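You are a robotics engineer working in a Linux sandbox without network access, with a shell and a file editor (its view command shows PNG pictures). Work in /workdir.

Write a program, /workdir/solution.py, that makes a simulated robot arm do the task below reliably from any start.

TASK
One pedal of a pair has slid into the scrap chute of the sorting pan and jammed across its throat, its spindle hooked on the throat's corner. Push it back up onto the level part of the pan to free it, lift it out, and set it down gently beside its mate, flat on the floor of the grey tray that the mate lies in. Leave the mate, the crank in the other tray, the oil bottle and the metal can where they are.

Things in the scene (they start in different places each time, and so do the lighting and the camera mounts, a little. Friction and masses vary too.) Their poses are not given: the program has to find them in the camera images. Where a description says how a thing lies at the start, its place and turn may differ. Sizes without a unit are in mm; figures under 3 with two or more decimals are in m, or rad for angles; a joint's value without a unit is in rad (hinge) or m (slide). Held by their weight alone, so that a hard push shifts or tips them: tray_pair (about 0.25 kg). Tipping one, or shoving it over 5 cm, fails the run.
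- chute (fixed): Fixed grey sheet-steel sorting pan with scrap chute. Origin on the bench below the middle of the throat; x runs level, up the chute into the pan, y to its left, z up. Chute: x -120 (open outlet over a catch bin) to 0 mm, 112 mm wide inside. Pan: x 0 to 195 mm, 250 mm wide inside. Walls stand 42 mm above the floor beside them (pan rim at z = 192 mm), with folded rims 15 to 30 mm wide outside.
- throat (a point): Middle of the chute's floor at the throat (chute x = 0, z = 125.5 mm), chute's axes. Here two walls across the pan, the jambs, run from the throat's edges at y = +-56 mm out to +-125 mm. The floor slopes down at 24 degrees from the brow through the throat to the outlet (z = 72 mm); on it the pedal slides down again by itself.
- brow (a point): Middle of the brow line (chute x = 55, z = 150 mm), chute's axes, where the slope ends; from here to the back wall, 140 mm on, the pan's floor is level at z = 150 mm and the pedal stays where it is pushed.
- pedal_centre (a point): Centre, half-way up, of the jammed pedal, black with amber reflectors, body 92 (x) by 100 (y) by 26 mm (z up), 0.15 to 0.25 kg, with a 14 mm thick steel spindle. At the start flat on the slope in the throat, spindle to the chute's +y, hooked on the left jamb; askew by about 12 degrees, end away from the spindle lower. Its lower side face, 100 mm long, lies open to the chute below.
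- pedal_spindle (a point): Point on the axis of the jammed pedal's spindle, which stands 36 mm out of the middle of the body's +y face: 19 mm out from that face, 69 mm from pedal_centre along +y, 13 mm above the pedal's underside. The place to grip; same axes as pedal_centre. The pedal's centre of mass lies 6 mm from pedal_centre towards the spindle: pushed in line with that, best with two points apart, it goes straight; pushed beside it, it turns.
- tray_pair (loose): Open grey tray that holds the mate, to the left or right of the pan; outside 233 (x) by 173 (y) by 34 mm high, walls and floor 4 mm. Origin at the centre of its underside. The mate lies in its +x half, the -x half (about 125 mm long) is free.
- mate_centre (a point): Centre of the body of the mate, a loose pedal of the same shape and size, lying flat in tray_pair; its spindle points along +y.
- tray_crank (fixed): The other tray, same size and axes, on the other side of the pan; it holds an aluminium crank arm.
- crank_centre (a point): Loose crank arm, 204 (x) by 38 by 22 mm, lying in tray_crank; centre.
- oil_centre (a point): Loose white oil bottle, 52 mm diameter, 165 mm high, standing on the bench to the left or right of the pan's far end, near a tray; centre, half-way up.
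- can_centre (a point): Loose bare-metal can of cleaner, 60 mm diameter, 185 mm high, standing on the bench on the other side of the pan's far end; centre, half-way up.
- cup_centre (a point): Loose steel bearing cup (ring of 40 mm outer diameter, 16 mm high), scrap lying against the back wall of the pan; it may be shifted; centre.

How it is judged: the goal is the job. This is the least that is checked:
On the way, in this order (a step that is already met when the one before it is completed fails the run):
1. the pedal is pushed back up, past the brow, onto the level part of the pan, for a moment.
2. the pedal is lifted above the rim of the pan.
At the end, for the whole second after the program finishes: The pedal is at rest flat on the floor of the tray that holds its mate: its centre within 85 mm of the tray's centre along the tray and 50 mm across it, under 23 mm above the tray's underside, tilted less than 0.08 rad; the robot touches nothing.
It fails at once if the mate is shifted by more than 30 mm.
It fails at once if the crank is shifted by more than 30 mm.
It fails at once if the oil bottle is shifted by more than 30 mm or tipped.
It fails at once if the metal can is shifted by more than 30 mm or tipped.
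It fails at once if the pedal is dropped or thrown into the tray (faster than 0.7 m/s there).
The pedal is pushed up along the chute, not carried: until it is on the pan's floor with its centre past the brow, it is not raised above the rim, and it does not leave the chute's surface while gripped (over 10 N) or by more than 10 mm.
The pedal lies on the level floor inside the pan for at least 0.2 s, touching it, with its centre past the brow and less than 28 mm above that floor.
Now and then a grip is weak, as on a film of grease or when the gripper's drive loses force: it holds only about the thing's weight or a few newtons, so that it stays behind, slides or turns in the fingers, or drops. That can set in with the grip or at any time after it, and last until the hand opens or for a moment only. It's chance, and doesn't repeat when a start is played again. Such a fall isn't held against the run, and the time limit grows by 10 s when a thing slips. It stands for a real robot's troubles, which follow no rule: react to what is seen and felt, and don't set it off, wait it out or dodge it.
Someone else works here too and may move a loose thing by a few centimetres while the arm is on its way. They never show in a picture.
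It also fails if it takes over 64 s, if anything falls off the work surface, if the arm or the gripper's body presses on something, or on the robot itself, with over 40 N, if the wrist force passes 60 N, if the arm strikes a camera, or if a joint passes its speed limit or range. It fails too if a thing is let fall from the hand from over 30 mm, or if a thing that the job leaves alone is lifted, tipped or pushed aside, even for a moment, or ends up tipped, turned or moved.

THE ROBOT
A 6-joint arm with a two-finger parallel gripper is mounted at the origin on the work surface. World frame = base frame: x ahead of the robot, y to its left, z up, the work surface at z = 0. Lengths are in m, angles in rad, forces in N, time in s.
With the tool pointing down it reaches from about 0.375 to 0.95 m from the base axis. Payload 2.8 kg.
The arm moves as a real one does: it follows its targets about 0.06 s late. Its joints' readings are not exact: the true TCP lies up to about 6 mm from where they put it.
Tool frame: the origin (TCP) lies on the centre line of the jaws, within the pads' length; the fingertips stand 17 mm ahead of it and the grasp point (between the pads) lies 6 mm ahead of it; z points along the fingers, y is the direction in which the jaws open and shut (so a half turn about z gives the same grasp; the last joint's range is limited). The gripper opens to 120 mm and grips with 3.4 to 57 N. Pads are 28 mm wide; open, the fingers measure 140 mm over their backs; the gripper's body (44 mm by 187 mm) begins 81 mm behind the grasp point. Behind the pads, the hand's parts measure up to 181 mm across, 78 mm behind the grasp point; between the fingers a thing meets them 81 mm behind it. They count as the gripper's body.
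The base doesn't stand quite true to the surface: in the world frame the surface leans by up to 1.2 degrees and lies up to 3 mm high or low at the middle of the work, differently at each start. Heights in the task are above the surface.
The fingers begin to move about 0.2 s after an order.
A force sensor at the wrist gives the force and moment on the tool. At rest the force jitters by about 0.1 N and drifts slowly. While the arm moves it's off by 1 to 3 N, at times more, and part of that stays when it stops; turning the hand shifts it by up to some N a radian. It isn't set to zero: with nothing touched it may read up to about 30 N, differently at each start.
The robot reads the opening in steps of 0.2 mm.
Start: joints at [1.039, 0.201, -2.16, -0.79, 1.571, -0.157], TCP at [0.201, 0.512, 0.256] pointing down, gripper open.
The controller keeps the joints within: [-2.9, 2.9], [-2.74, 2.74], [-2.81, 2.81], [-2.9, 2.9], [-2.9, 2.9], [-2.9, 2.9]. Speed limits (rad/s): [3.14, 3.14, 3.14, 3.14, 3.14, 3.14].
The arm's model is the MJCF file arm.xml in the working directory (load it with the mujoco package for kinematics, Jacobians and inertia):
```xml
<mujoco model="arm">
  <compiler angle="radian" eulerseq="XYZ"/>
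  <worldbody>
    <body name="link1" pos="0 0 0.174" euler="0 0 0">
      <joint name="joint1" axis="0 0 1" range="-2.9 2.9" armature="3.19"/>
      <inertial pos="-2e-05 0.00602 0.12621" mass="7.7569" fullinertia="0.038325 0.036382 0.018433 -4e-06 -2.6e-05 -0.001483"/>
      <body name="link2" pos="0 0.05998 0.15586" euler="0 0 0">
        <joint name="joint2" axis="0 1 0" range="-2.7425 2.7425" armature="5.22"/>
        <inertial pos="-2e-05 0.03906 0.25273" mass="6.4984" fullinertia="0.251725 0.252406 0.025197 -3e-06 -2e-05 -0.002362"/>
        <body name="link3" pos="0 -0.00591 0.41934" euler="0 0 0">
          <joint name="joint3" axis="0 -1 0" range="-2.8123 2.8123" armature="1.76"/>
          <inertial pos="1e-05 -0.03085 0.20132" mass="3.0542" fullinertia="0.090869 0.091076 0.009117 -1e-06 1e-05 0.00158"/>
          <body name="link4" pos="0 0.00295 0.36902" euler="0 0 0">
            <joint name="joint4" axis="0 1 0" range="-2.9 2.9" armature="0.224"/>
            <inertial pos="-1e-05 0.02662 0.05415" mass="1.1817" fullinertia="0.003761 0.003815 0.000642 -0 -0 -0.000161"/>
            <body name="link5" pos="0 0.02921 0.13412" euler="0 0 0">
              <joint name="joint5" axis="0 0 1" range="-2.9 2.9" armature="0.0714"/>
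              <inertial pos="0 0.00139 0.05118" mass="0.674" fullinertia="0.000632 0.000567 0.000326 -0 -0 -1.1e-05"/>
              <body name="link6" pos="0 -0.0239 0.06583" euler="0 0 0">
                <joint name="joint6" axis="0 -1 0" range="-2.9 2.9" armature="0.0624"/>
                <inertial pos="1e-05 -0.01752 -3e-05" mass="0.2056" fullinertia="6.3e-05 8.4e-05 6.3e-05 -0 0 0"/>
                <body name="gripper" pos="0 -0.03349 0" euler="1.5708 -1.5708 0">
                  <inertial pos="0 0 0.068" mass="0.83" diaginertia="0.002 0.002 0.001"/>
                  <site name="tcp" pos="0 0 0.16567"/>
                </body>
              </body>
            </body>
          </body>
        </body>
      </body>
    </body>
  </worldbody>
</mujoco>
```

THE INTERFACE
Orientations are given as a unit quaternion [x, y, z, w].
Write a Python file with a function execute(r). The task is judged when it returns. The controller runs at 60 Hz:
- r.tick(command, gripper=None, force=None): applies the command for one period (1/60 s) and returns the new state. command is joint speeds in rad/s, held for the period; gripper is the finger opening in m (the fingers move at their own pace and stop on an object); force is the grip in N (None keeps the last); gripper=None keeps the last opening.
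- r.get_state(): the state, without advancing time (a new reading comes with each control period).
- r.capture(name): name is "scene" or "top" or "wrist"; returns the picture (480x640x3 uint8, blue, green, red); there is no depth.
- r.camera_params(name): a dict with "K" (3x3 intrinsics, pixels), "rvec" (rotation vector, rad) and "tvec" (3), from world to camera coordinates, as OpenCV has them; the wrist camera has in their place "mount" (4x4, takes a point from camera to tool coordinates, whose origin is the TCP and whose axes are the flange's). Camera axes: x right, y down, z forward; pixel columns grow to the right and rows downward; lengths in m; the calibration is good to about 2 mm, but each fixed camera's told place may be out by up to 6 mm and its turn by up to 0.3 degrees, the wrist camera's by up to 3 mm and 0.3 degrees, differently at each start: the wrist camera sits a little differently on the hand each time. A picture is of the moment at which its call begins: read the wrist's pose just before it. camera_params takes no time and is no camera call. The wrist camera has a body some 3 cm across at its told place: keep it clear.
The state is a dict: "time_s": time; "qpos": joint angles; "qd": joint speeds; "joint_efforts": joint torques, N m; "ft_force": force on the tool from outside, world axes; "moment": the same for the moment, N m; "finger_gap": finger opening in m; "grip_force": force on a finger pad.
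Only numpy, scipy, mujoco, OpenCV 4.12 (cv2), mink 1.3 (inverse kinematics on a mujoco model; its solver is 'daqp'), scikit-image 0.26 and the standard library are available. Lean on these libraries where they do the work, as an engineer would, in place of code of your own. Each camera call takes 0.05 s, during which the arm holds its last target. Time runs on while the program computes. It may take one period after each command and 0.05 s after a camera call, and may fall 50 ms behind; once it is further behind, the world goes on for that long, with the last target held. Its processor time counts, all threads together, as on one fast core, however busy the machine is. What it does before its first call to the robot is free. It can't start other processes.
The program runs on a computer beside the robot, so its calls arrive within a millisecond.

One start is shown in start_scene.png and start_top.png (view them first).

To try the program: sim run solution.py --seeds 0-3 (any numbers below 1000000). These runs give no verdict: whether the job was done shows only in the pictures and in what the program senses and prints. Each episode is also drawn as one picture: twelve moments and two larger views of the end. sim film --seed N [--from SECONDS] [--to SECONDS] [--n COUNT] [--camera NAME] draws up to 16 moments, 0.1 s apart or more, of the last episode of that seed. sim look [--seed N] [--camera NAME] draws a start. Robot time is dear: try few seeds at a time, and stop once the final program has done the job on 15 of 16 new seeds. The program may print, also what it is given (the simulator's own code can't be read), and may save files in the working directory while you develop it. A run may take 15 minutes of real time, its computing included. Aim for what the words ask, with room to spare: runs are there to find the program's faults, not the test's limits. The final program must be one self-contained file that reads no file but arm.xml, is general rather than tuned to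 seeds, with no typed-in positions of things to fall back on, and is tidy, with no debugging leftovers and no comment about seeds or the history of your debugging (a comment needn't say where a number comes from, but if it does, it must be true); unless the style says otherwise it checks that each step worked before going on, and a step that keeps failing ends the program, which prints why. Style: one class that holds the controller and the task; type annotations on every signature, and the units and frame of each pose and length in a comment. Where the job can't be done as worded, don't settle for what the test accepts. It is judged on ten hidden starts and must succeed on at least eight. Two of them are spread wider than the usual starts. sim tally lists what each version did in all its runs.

```bash
cd /workdir; ls -la; sim --help; nproc; python -c "import sys;print(sys.version)"
```

View /workdir/start_scene.png

View /workdir/start_top.png

```text
total 780
drwxr-xr-x  3 agent agent   4096 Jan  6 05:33 .
drwxr-xr-x 23 root  root    4096 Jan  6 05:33 ..
-rw-r--r--  1 agent agent   2091 Jan  1  1970 arm.xml
drwxr-xr-x  2 agent agent   4096 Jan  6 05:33 pics
-rw-r--r--  1 agent agent 414889 Jan  1  1970 start_scene.png
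-rw-r--r--  1 agent agent 362795 Jan  1  1970 start_top.png
usage: sim [-h] {run,look,film,tally} ...

positional arguments:
  {run,look,film,tally}

options:
  -h, --help            show this help message and exit
4
3.13.15 (main, Aug  5 2026, 12:25:43) [GCC 15.3.0]
```

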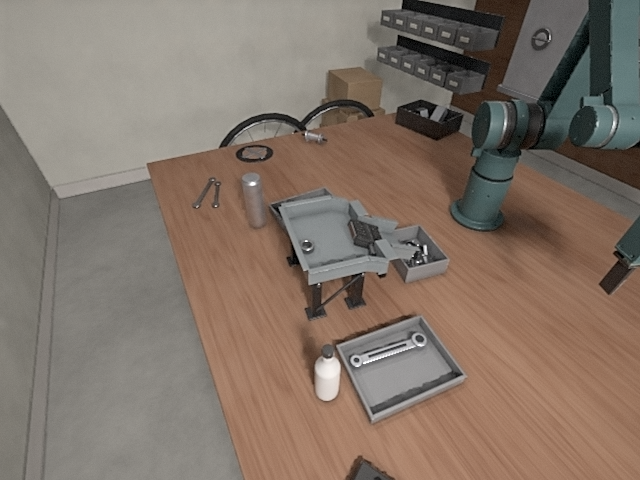

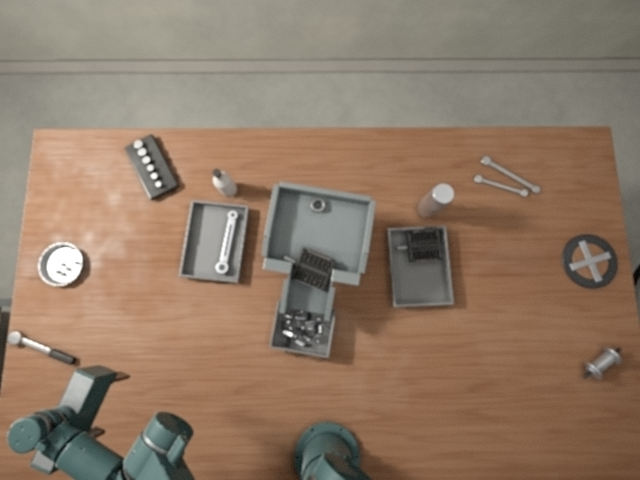

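```bash
cd /workdir; for c in run look film tally; do sim $c --help; done; ls pics; for s in 1 2 3; do sim look --seed $s --camera top; done; sim look --seed 1 --camera wrist; ls pics
```

```text
usage: sim run [-h] [--seeds SEEDS] [--film] program

positional arguments:
  program

options:
  -h, --help     show this help message and exit
  --seeds SEEDS
  --film
usage: sim look [-h] [--seed SEED] [--camera CAMERA]

options:
  -h, --help       show this help message and exit
  --seed SEED
  --camera CAMERA
usage: sim film [-h] [--seed SEED] [--from START] [--to STOP] [--n N]
                [--camera CAMERA]

options:
  -h, --help       show this help message and exit
  --seed SEED
  --from START
  --to STOP
  --n N
  --camera CAMERA
usage: sim tally [-h] [program]

positional arguments:
  program

options:
  -h, --help  show this help message and exit
picture: /workdir/pics/look_1.png
picture: /workdir/pics/look_2.png
picture: /workdir/pics/look_3.png
picture: /workdir/pics/look_4.png
look_1.png
look_2.png
look_3.png
look_4.png
```

View /workdir/pics/look_1.png

View /workdir/pics/look_2.png

View /workdir/pics/look_3.png

View /workdir/pics/look_4.png

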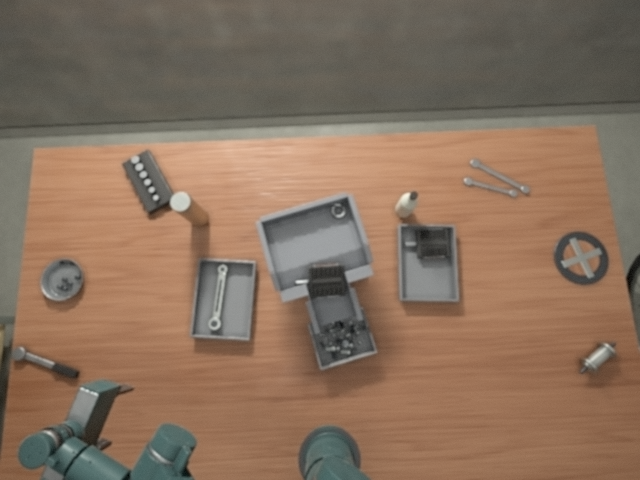

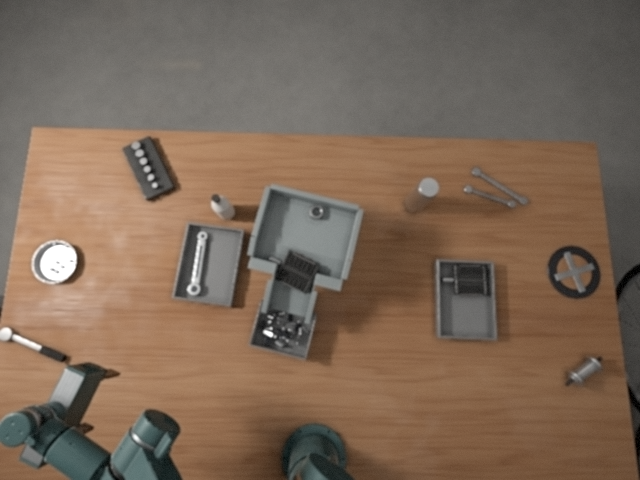

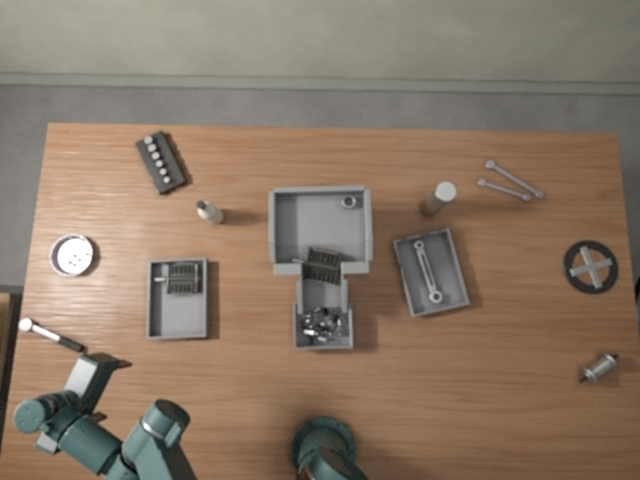

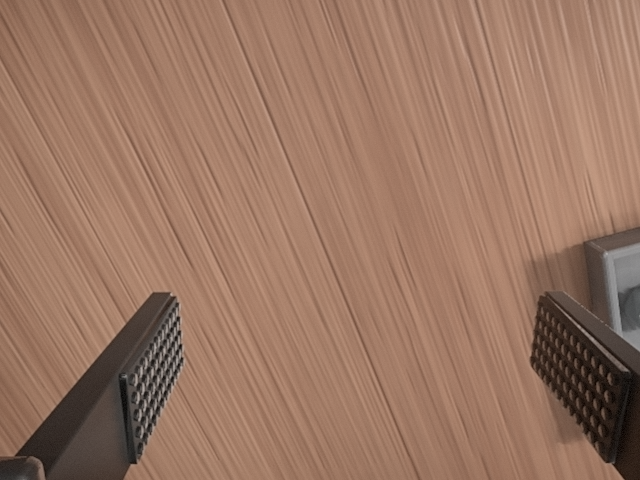

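```bash
cd /workdir; mkdir -p data dev; cat > dev/probe0.py <<'E'
import numpy as np, cv2, pickle, mujoco
def execute(r):
    np.set_printoptions(precision=4,suppress=True)
    for n in ("top","scene","wrist"):
        print(n,r.camera_params(n))
    s=r.get_state(); print(s)
    m=mujoco.MjModel.from_xml_path("arm.xml"); d=mujoco.MjData(m); d.qpos[:]=s["qpos"]; mujoco.mj_forward(m,d)
    print(d.site_xpos,d.site_xmat.reshape(3,3))
    for i in range(60):
        s=r.tick(np.zeros(6),gripper=0.0,force=20)
        if i%4==0: print(s["time_s"],s["finger_gap"],s["grip_force"],s["ft_force"],s["moment"])
    for i in range(60): s=r.tick(np.zeros(6))
    print(s)
    cv2.imwrite("data/closed.png",r.capture("wrist"))
E
sim run dev/probe0.py --seeds 0
```

```text
seed 0: ran (3.35 s)
  peaks (forces smoothed over 0.04 s; joint_speed as a share of its limit): {'wrist_N': 0.13, 'joint_speed': 0.0}
  printed:
    top {'K': array([[401.7073,   0.    , 320.1234],
           [  0.    , 401.7073, 236.7625],
           [  0.    ,   0.    ,   1.    ]]), 'rvec': array([ 2.1073, -2.1246,  0.1961]), 'tvec': array([-0.003 ,  0.6391,  1.1364])}
    scene {'K': array([[338.3661,   0.    , 328.951 ],
           [  0.    , 338.3661, 242.1489],
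           [  0.    ,   0.    ,   1.    ]]), 'rvec': array([ 0.6905,  2.6327, -1.0891]), 'tvec': array([ 0.5275, -0.1366,  1.2298])}
    wrist {'K': array([[517.0457,   0.    , 313.9964],
           [  0.    , 517.0457, 235.9085],
           [  0.    ,   0.    ,   1.    ]]), 'mount': array([[-0.0007, -0.9587, -0.2844,  0.0816],
           [ 1.    , -0.0004, -0.001 , -0.0167],
           [ 0.0008, -0.2844,  0.9587, -0.1455],
           [ 0.    ,  0.    ,  0.    ,  1.    ]])}
    {'time_s': 0.0, 'qpos': array([ 1.0386,  0.2056, -2.1607, -0.7856,  1.5708, -0.1574]), 'qd': array([ 0.0013, -0.0003, -0.0022, -0.0004, -0.0002,  0.0003]), 'joint_efforts': array([ -0.1424, -23.5414,  23.3948,  -3.8444,  -0.0066,   0.0027]), 'ft_force': array([  6.5669,  12.8091, -21.4671]), 'moment': array([ 0.3216, -0.3967, -0.1375]), 'grip_force': 0.0, 'finger_gap': 0.120156}
    [[0.2005 0.5105 0.2518]] [[ 0.3661  0.9306 -0.005 ]
     [ 0.9305 -0.3661 -0.0086]
     [-0.0098 -0.0016 -1.    ]]
    0.0167 0.120156 0.0 [  6.6977  12.7931 -21.3469] [ 0.3204 -0.3907 -0.1412]
    0.0833 0.120156 0.0 [  6.4219  12.5196 -21.134 ] [ 0.3216 -0.3934 -0.137 ]
    0.15 0.120156 0.0 [  6.5098  12.993  -21.49  ] [ 0.3236 -0.3885 -0.1369]
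    0.2167 0.118932 0.0 [  6.3929  13.0349 -21.3855] [ 0.3298 -0.3873 -0.1412]
    0.2833 0.106488 0.0 [  6.5603  12.4278 -21.301 ] [ 0.3135 -0.3912 -0.1317]
    0.35 0.089148 0.0 [  6.5794  13.1659 -21.2931] [ 0.316  -0.3997 -0.132 ]
    0.4167 0.07038 0.0 [  6.1749  12.7743 -21.4538] [ 0.3223 -0.3846 -0.1319]
    0.4833 0.051408 0.0 [  6.501   12.477  -21.7116] [ 0.32   -0.3818 -0.1319]
    0.55 0.032436 0.0 [  6.3608  12.5389 -21.5456] [ 0.3228 -0.3937 -0.1414]
    0.6167 0.01326 0.0 [  6.5018  12.6261 -21.262 ] [ 0.3278 -0.3928 -0.1397]
    0.6833 0.003264 0.0 [  6.3191  12.5897 -21.2523] [ 0.3181 -0.3943 -0.1333]
    0.75 0.000816 0.0 [  6.5206  12.7608 -21.0029] [ 0.3226 -0.3858 -0.1424]
    0.8167 0.000408 0.0 [  6.3071  12.4367 -21.5061] [ 0.3173 -0.3917 -0.1365]
    0.8833 0.000408 0.0 [  6.3592  12.81   -21.3585] [ 0.3338 -0.3858 -0.1349]
    0.95 0.000408 0.0 [  6.4148  12.4533 -21.2799] [ 0.331  -0.3928 -0.1372]
    {'time_s': 2.0, 'qpos': array([ 1.0386,  0.2056, -2.1607, -0.7857,  1.5708, -0.1574]), 'qd': array([-0.0002,  0.0004, -0.0013, -0.    ,  0.0006, -0.0006]), 'joint_efforts': array([ -0.1363, -23.5674,  24.5289,  -3.8413,   0.0049,  -0.0098]), 'ft_force': array([  6.4948,  12.5324, -21.1976]), 'moment': array([ 0.3131, -0.3892, -0.142 ]), 'grip_force': 0.0, 'finger_gap': 0.000408}
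seed 0 drawn, picture: /workdir/pics/film_1_0.png
1 run
```

```bash
cd /workdir; cat > dev/probe1.py <<'E'
import numpy as np, cv2, pickle, mujoco, mink, time
from scipy.spatial.transform import Rotation as Rot, Slerp
def down(yaw):
    c,s=np.cos(yaw),np.sin(yaw); return np.array([[c,s,0],[s,-c,0],[0,0,-1.]])
def execute(r):
    np.set_printoptions(precision=4,suppress=True)
    m=mujoco.MjModel.from_xml_path("arm.xml"); cfg=mink.Configuration(m); d=mujoco.MjData(m)
    task=mink.FrameTask("tcp","site",1.0,1.0,lm_damping=1e-3)
    s=r.get_state(); cfg.update(s["qpos"])
    def fk(q):
        d.qpos[:]=q; mujoco.mj_kinematics(m,d); T=np.eye(4); T[:3,:3]=d.site_xmat.reshape(3,3); T[:3,3]=d.site_xpos[0]; return T
    def move(p,R,dur):
        T=fk(cfg.q); sl=Slerp([0,1],Rot.from_matrix([T[:3,:3],R])); n=int(dur*60)
        for i in range(1,n+1):
            u=i/n; u=u**3*(10-15*u+6*u*u); G=np.eye(4); G[:3,:3]=sl(u).as_matrix(); G[:3,3]=T[:3,3]+u*(np.array(p)-T[:3,3])
            task.set_target(mink.SE3.from_matrix(G)); v=mink.solve_ik(cfg,[task],1/60,"daqp",1e-6); cfg.integrate_inplace(v,1/60); s=r.tick(v)
        for i in range(20): s=r.tick(np.zeros(6))
        print(s["time_s"],s["qpos"],s["qpos"]-cfg.q,s["ft_force"],s["moment"])
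    out={"par":{n:r.camera_params(n) for n in("top","scene","wrist")},"top":r.capture("top"),"scene":r.capture("scene"),"w":[]}
    tag="%04d"%(int(out["par"]["top"]["K"][0,2]*1e4)%10000); print("tag",tag)
    for p,y in [((0.55,0.32,0.40),0.),((0.58,0,0.42),0.),((0.58,0,0.30),0.),((0.58,0,0.42),0.),((0.55,-0.32,0.33),0.)]:
        move(p,down(y),1.4)
        T=fk(r.get_state()["qpos"]); out["w"].append((T,r.capture("wrist")))
    out["scene2"]=r.capture("scene")
    pickle.dump(out,open(f"data/p1_{tag}.pkl","wb"))
E
sim run dev/probe1.py --seeds 0-2; python -c "
import mujoco,os
for g in ['egl','osmesa']:
    os.system(f'MUJOCO_GL={g} python -c \"import mujoco;m=mujoco.MjModel.from_xml_path(\\'arm.xml\\');mujoco.Renderer(m);print(1)\" 2>&1 | tail -1')"
```

```text
seed 0: ran (10.37 s)
  peaks (forces smoothed over 0.04 s; joint_speed as a share of its limit): {'wrist_N': 1.5, 'joint_speed': 0.29}
  printed:
    tag 1234
    1.8333 [ 0.3915  0.1886 -1.7037 -0.331   1.5709  0.3909] [ 0.0005 -0.0057 -0.0009 -0.0048  0.0001 -0.0001] [ 11.2938   8.1594 -21.5888] [ 0.0735 -0.3097 -0.0851]
    3.6167 [-0.1495  0.0409 -1.8135 -0.295   1.5709 -0.1491] [-0.0003 -0.0068 -0.0001 -0.0047  0.0001  0.0001] [ 11.0303   8.3676 -21.3854] [ 0.0772 -0.306  -0.0859]
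    5.4 [-0.1495  0.179  -2.0215 -0.6402  1.5709 -0.1492] [-0.0003 -0.0048  0.0011 -0.0046  0.0001  0.    ] [ 11.2052   8.3661 -21.4361] [ 0.0712 -0.3263 -0.0841]
    7.1833 [-0.1495  0.0433 -1.8134 -0.2952  1.5708 -0.1492] [-0.0003 -0.0045 -0.     -0.0048  0.0001  0.    ] [ 10.9277   8.3944 -21.2665] [ 0.0604 -0.3177 -0.0755]
    8.9667 [-0.6621  0.2579 -1.8218 -0.5189  1.5709 -0.663 ] [ 0.0008 -0.0057  0.     -0.0042  0.0001 -0.0001] [ 11.0766   7.9552 -21.0301] [ 0.0725 -0.3113 -0.0769]
seed 1: ran (10.37 s)
  peaks (forces smoothed over 0.04 s; joint_speed as a share of its limit): {'wrist_N': 1.94, 'joint_speed': 0.29}
  printed:
    tag 1234
    1.8333 [ 0.3913  0.1885 -1.6971 -0.3312  1.5709  0.3909] [ 0.0003 -0.0057  0.0057 -0.005   0.0001 -0.0001] [ -2.6655 -12.0222  -5.0591] [-0.0208  0.111  -0.1986]
    3.6167 [-0.1497  0.0409 -1.8071 -0.2952  1.5708 -0.1491] [-0.0005 -0.0069  0.0063 -0.0048 -0.      0.0001] [ -2.2779 -11.6563  -5.3547] [-0.0087  0.1138 -0.2045]
    5.4 [-0.1497  0.1789 -2.015  -0.6403  1.5708 -0.1492] [-0.0005 -0.0049  0.0076 -0.0047 -0.      0.    ] [ -2.4422 -12.1211  -4.8958] [-0.0328  0.1014 -0.2134]
    7.1833 [-0.1497  0.0433 -1.807  -0.2954  1.5708 -0.1492] [-0.0005 -0.0045  0.0064 -0.005  -0.      0.    ] [ -2.6939 -12.1406  -5.3044] [-0.0201  0.1106 -0.2082]
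    8.9667 [-0.6622  0.2579 -1.8153 -0.519   1.5708 -0.663 ] [ 0.0007 -0.0058  0.0065 -0.0044 -0.     -0.0001] [ -2.5367 -11.964   -4.8851] [-0.0217  0.1023 -0.2011]
seed 2: ran (10.37 s)
  peaks (forces smoothed over 0.04 s; joint_speed as a share of its limit): {'wrist_N': 1.52, 'joint_speed': 0.29}
  printed:
    tag 1234
    1.8333 [ 0.3915  0.1886 -1.7037 -0.331   1.5709  0.3909] [ 0.0005 -0.0057 -0.0009 -0.0048  0.0001 -0.0001] [ -1.7816  -5.6872 -18.5066] [ 0.3239 -0.0162 -0.0224]
    3.6167 [-0.1495  0.0409 -1.8135 -0.295   1.5709 -0.1491] [-0.0003 -0.0069 -0.0001 -0.0046  0.0001  0.0001] [ -2.046   -5.556  -18.0621] [ 0.3257 -0.032  -0.018 ]
    5.4 [-0.1495  0.179  -2.0215 -0.6402  1.5709 -0.1492] [-0.0003 -0.0049  0.0011 -0.0046  0.0001  0.    ] [ -2.0187  -5.454  -18.199 ] [ 0.3101 -0.0352 -0.0252]
    7.1833 [-0.1495  0.0433 -1.8134 -0.2952  1.5709 -0.1492] [-0.0003 -0.0045 -0.     -0.0048  0.0001  0.    ] [ -2.1404  -5.5788 -18.1652] [ 0.3185 -0.0273 -0.0254]
    8.9667 [-0.662   0.2579 -1.8218 -0.5189  1.5709 -0.663 ] [ 0.0008 -0.0058  0.     -0.0042  0.0001 -0.0001] [ -1.9473  -5.549  -18.5115] [ 0.322  -0.0323 -0.0258]
seed 0 drawn, picture: /workdir/pics/film_4_0.png
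seed 1 drawn, picture: /workdir/pics/film_4_1.png
seed 2 drawn, picture: /workdir/pics/film_4_2.png
3 run
AttributeError: 'NoneType' object has no attribute 'eglQueryString'
AttributeError: 'NoneType' object has no attribute 'glGetError'
```

```bash
cd /workdir; cat > dev/show.py <<'E'
import pickle,sys,cv2,numpy as np
o=pickle.load(open(sys.argv[1],'rb'))
ims=[w[1] for w in o['w']]
cv2.imwrite('pics/a.png',np.vstack([np.hstack([ims[0],ims[1]]),np.hstack([ims[4],o['scene2']])]))
cv2.imwrite('pics/b.png',cv2.resize(ims[2],None,fx=2,fy=2,interpolation=cv2.INTER_CUBIC))
print(o['par'])
E
python dev/show.py data/p1_1234.pkl
```

View /workdir/pics/a.png

View /workdir/pics/b.png

View /workdir/pics/film_4_2.png

```text
{'top': {'K': array([[401.70733823,   0.        , 320.12341933],
       [  0.        , 401.70733823, 236.76253557],
       [  0.        ,   0.        ,   1.        ]]), 'rvec': array([ 2.07708647, -2.16726762,  0.19352395]), 'tvec': array([0.03466488, 0.63590806, 1.16250442])}, 'scene': {'K': array([[338.36611918,   0.        , 328.95098441],
       [  0.        , 338.36611918, 242.14891851],
       [  0.        ,   0.        ,   1.        ]]), 'rvec': array([ 0.71565123,  2.5942899 , -1.10878784]), 'tvec': array([ 0.51616514, -0.1510901 ,  1.20609101])}, 'wrist': {'K': array([[517.0457376 ,   0.        , 313.9963963 ],
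       [  0.        , 517.0457376 , 235.90848286],
       [  0.        ,   0.        ,   1.        ]]), 'mount': array([[-6.88114904e-04, -9.58706299e-01, -2.84397185e-01,
         8.15972263e-02],
       [ 9.99999446e-01, -4.32985601e-04, -9.59954997e-04,
        -1.67153257e-02],
       [ 7.97175016e-04, -2.84397688e-01,  9.58706065e-01,
        -1.45473329e-01],
       [ 0.00000000e+00,  0.00000000e+00,  0.00000000e+00,
         1.00000000e+00]])}}
```

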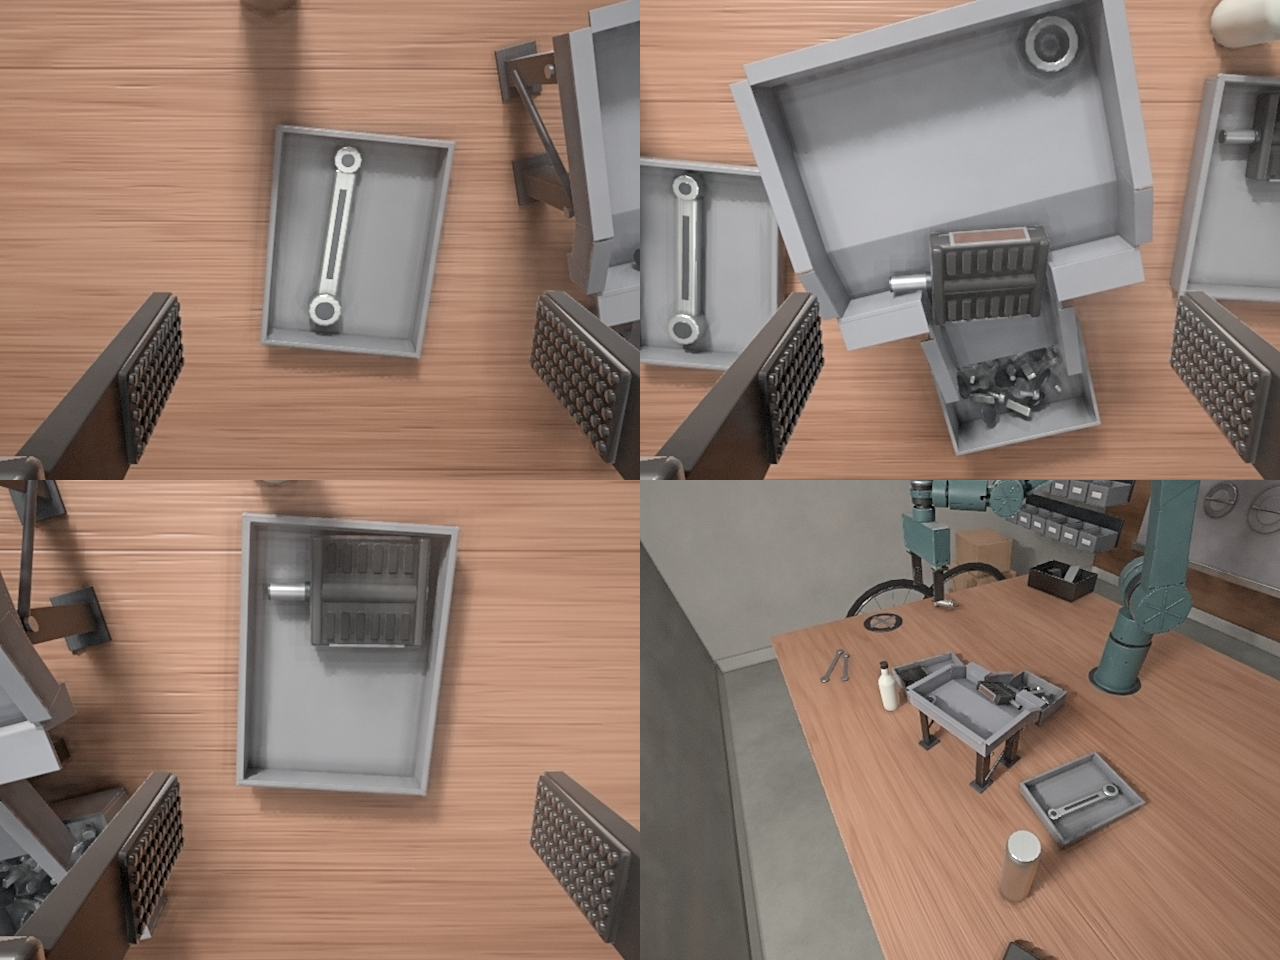

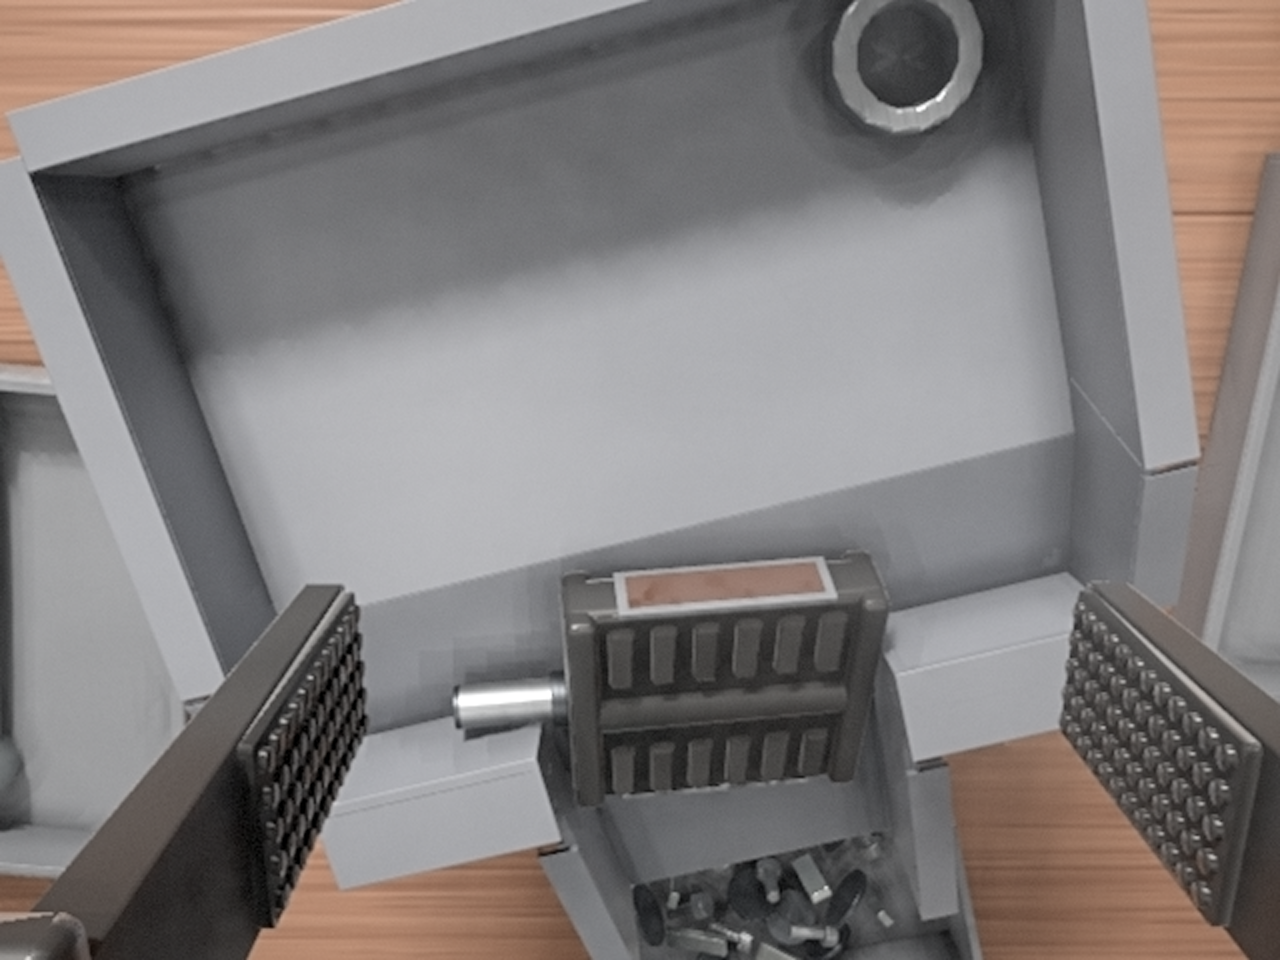

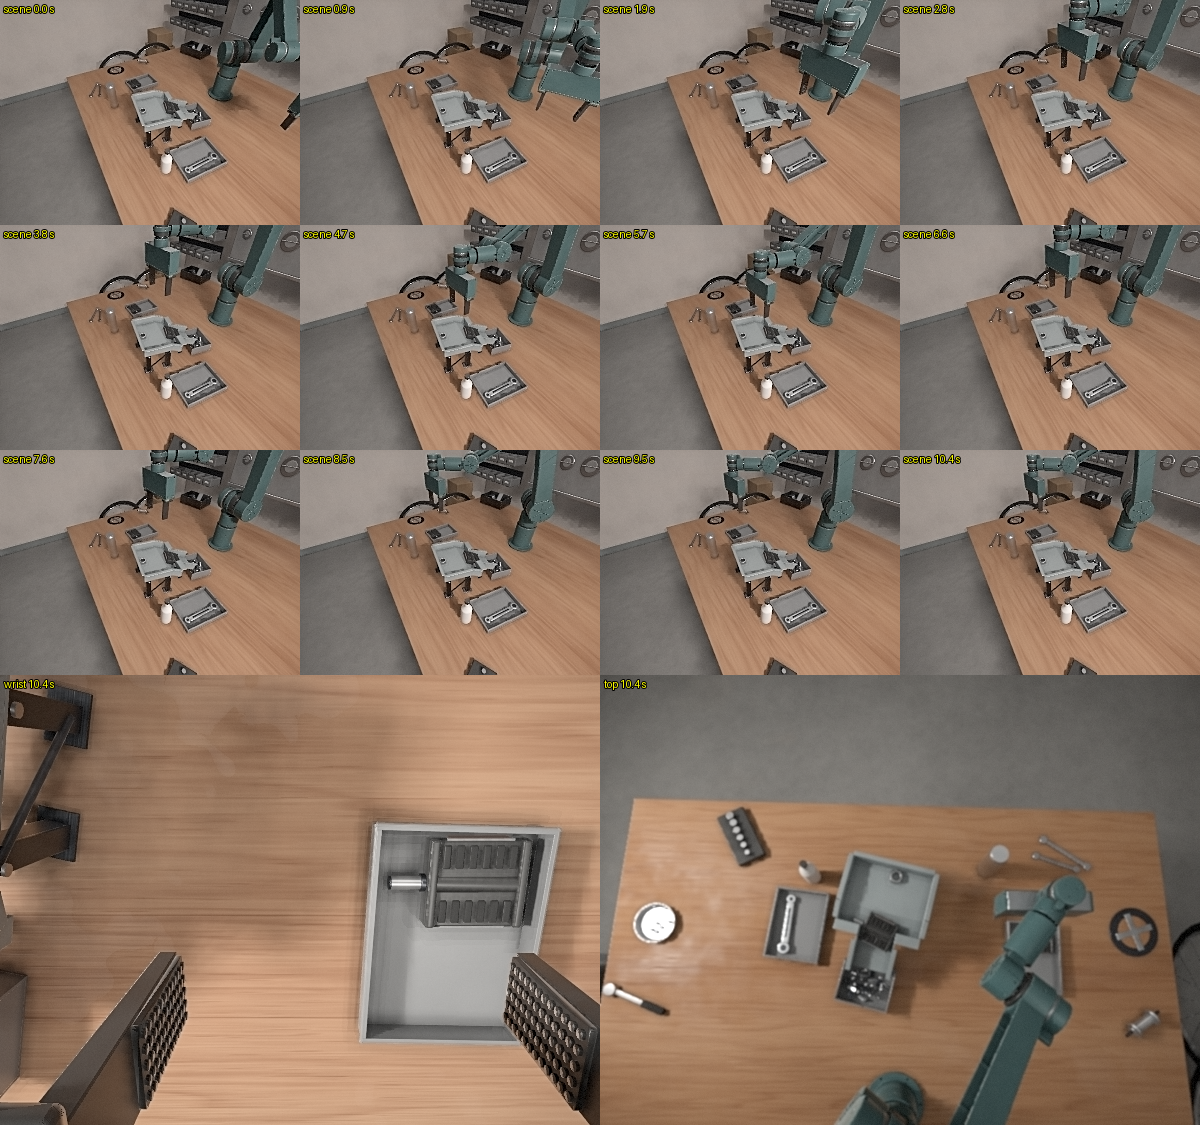

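```bash
cd /workdir; cat > dev/rect.py <<'E'
import pickle,cv2,numpy as np
from scipy.spatial.transform import Rotation as Rot
o=pickle.load(open('data/p1_1234.pkl','rb')); K=o['par']['wrist']['K']; M=o['par']['wrist']['mount']
def pose(x,y,z,yaw,pitch=0):
    T=np.eye(4); T[:3,:3]=Rot.from_euler('ZY',[yaw,pitch]).as_matrix(); T[:3,3]=x,y,z; return T
def back(i,uv,z):
    C=o['w'][i][0]@M; d=C[:3,:3]@np.linalg.solve(K,[*uv,1]); return C[:3,3]+d*(z-C[2,3])/d[2]
def rect(i,T,xr,yr,res,grid=.01):
    C=np.linalg.inv(o['w'][i][0]@M)@T
    X,Y=np.meshgrid(np.arange(xr[1],xr[0],-res),np.arange(yr[1],yr[0],-res),indexing='ij')
    P=np.stack([X,Y,0*X],-1)@C[:3,:3].T+C[:3,3]; uv=P@K.T; uv=(uv[...,:2]/uv[...,2:]).astype('f4')
    im=cv2.remap(o['w'][i][1],uv[...,0],uv[...,1],cv2.INTER_CUBIC)
    return im
def ticks(im,xr,yr,res,g):
    for x in np.arange(np.ceil(xr[0]/g)*g,xr[1],g):
        v=int(round((xr[1]-x)/res)); cv2.putText(im,"%d"%round(x*1e3),(0,v),0,.4,(0,255,255))
        for y in np.arange(np.ceil(yr[0]/g)*g,yr[1],g):
            u=int(round((yr[1]-y)/res)); cv2.circle(im,(u,v),1,(0,0,255),-1); cv2.putText(im,"%d"%round(y*1e3),(u,10),0,.4,(0,255,255))
    return im
if __name__=="__main__":
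    for z in (.188,.192,.196):
        a=back(1,(113,85),z); b=back(1,(462,3),z); c=back(1,(495,188),z); d=back(1,(174,270),z)
        print(a,b,c,d,np.linalg.norm(c-d))
    yaw=np.arctan2(*(d-c)[1::-1])-np.pi/2; c=back(1,(495,188),.192); d=back(1,(174,270),.192); mid=(c+d)/2
    T=pose(*mid,yaw)@pose(-.055,0,0,0); print(yaw,T)
    xr,yr=(-.14,.23),(-.17,.17)
    cv2.imwrite('pics/a.png',ticks(rect(1,T,xr,yr,.0004),xr,yr,.0004,.02))
    P=T@pose(0,0,.1255-.192,0,-np.radians(24))@pose(-.004,.002,.026,np.radians(-12))
    xr,yr=(-.07,.07),(-.07,.1)
    a=ticks(cv2.convertScaleAbs(rect(2,P,xr,yr,.0002),alpha=2),xr,yr,.0002,.01)
    P=pose(*back(4,(370,112),.03),0)
    b=ticks(cv2.convertScaleAbs(rect(4,P,xr,yr,.0002),alpha=2),xr,yr,.0002,.01)
    cv2.imwrite('pics/b.png',np.hstack([a,b]))
E
python dev/rect.py
```

View /workdir/pics/a.png

View /workdir/pics/b.png

```text
[0.66680319 0.16014174 0.188     ] [ 0.7209264  -0.08668008  0.188     ] [ 0.59147374 -0.12146552  0.188     ] [0.52620715 0.12667043 0.188     ] 0.25657587677042926
[0.6667479  0.15865747 0.192     ] [ 0.72031211 -0.08561511  0.192     ] [ 0.59219647 -0.12004128  0.192     ] [0.52760397 0.12553186 0.192     ] 0.25392588884354145
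[0.66669261 0.15717319 0.196     ] [ 0.71969782 -0.08455014  0.196     ] [ 0.5929192  -0.11861703  0.196     ] [0.52900079 0.12439329 0.196     ] 0.25127590091665364
0.2572018133710139 [[ 0.96710555 -0.25437541  0.          0.50670942]
 [ 0.25437541  0.96710555  0.         -0.01124536]
 [ 0.          0.          1.          0.192     ]
 [ 0.          0.          0.          1.        ]]
```

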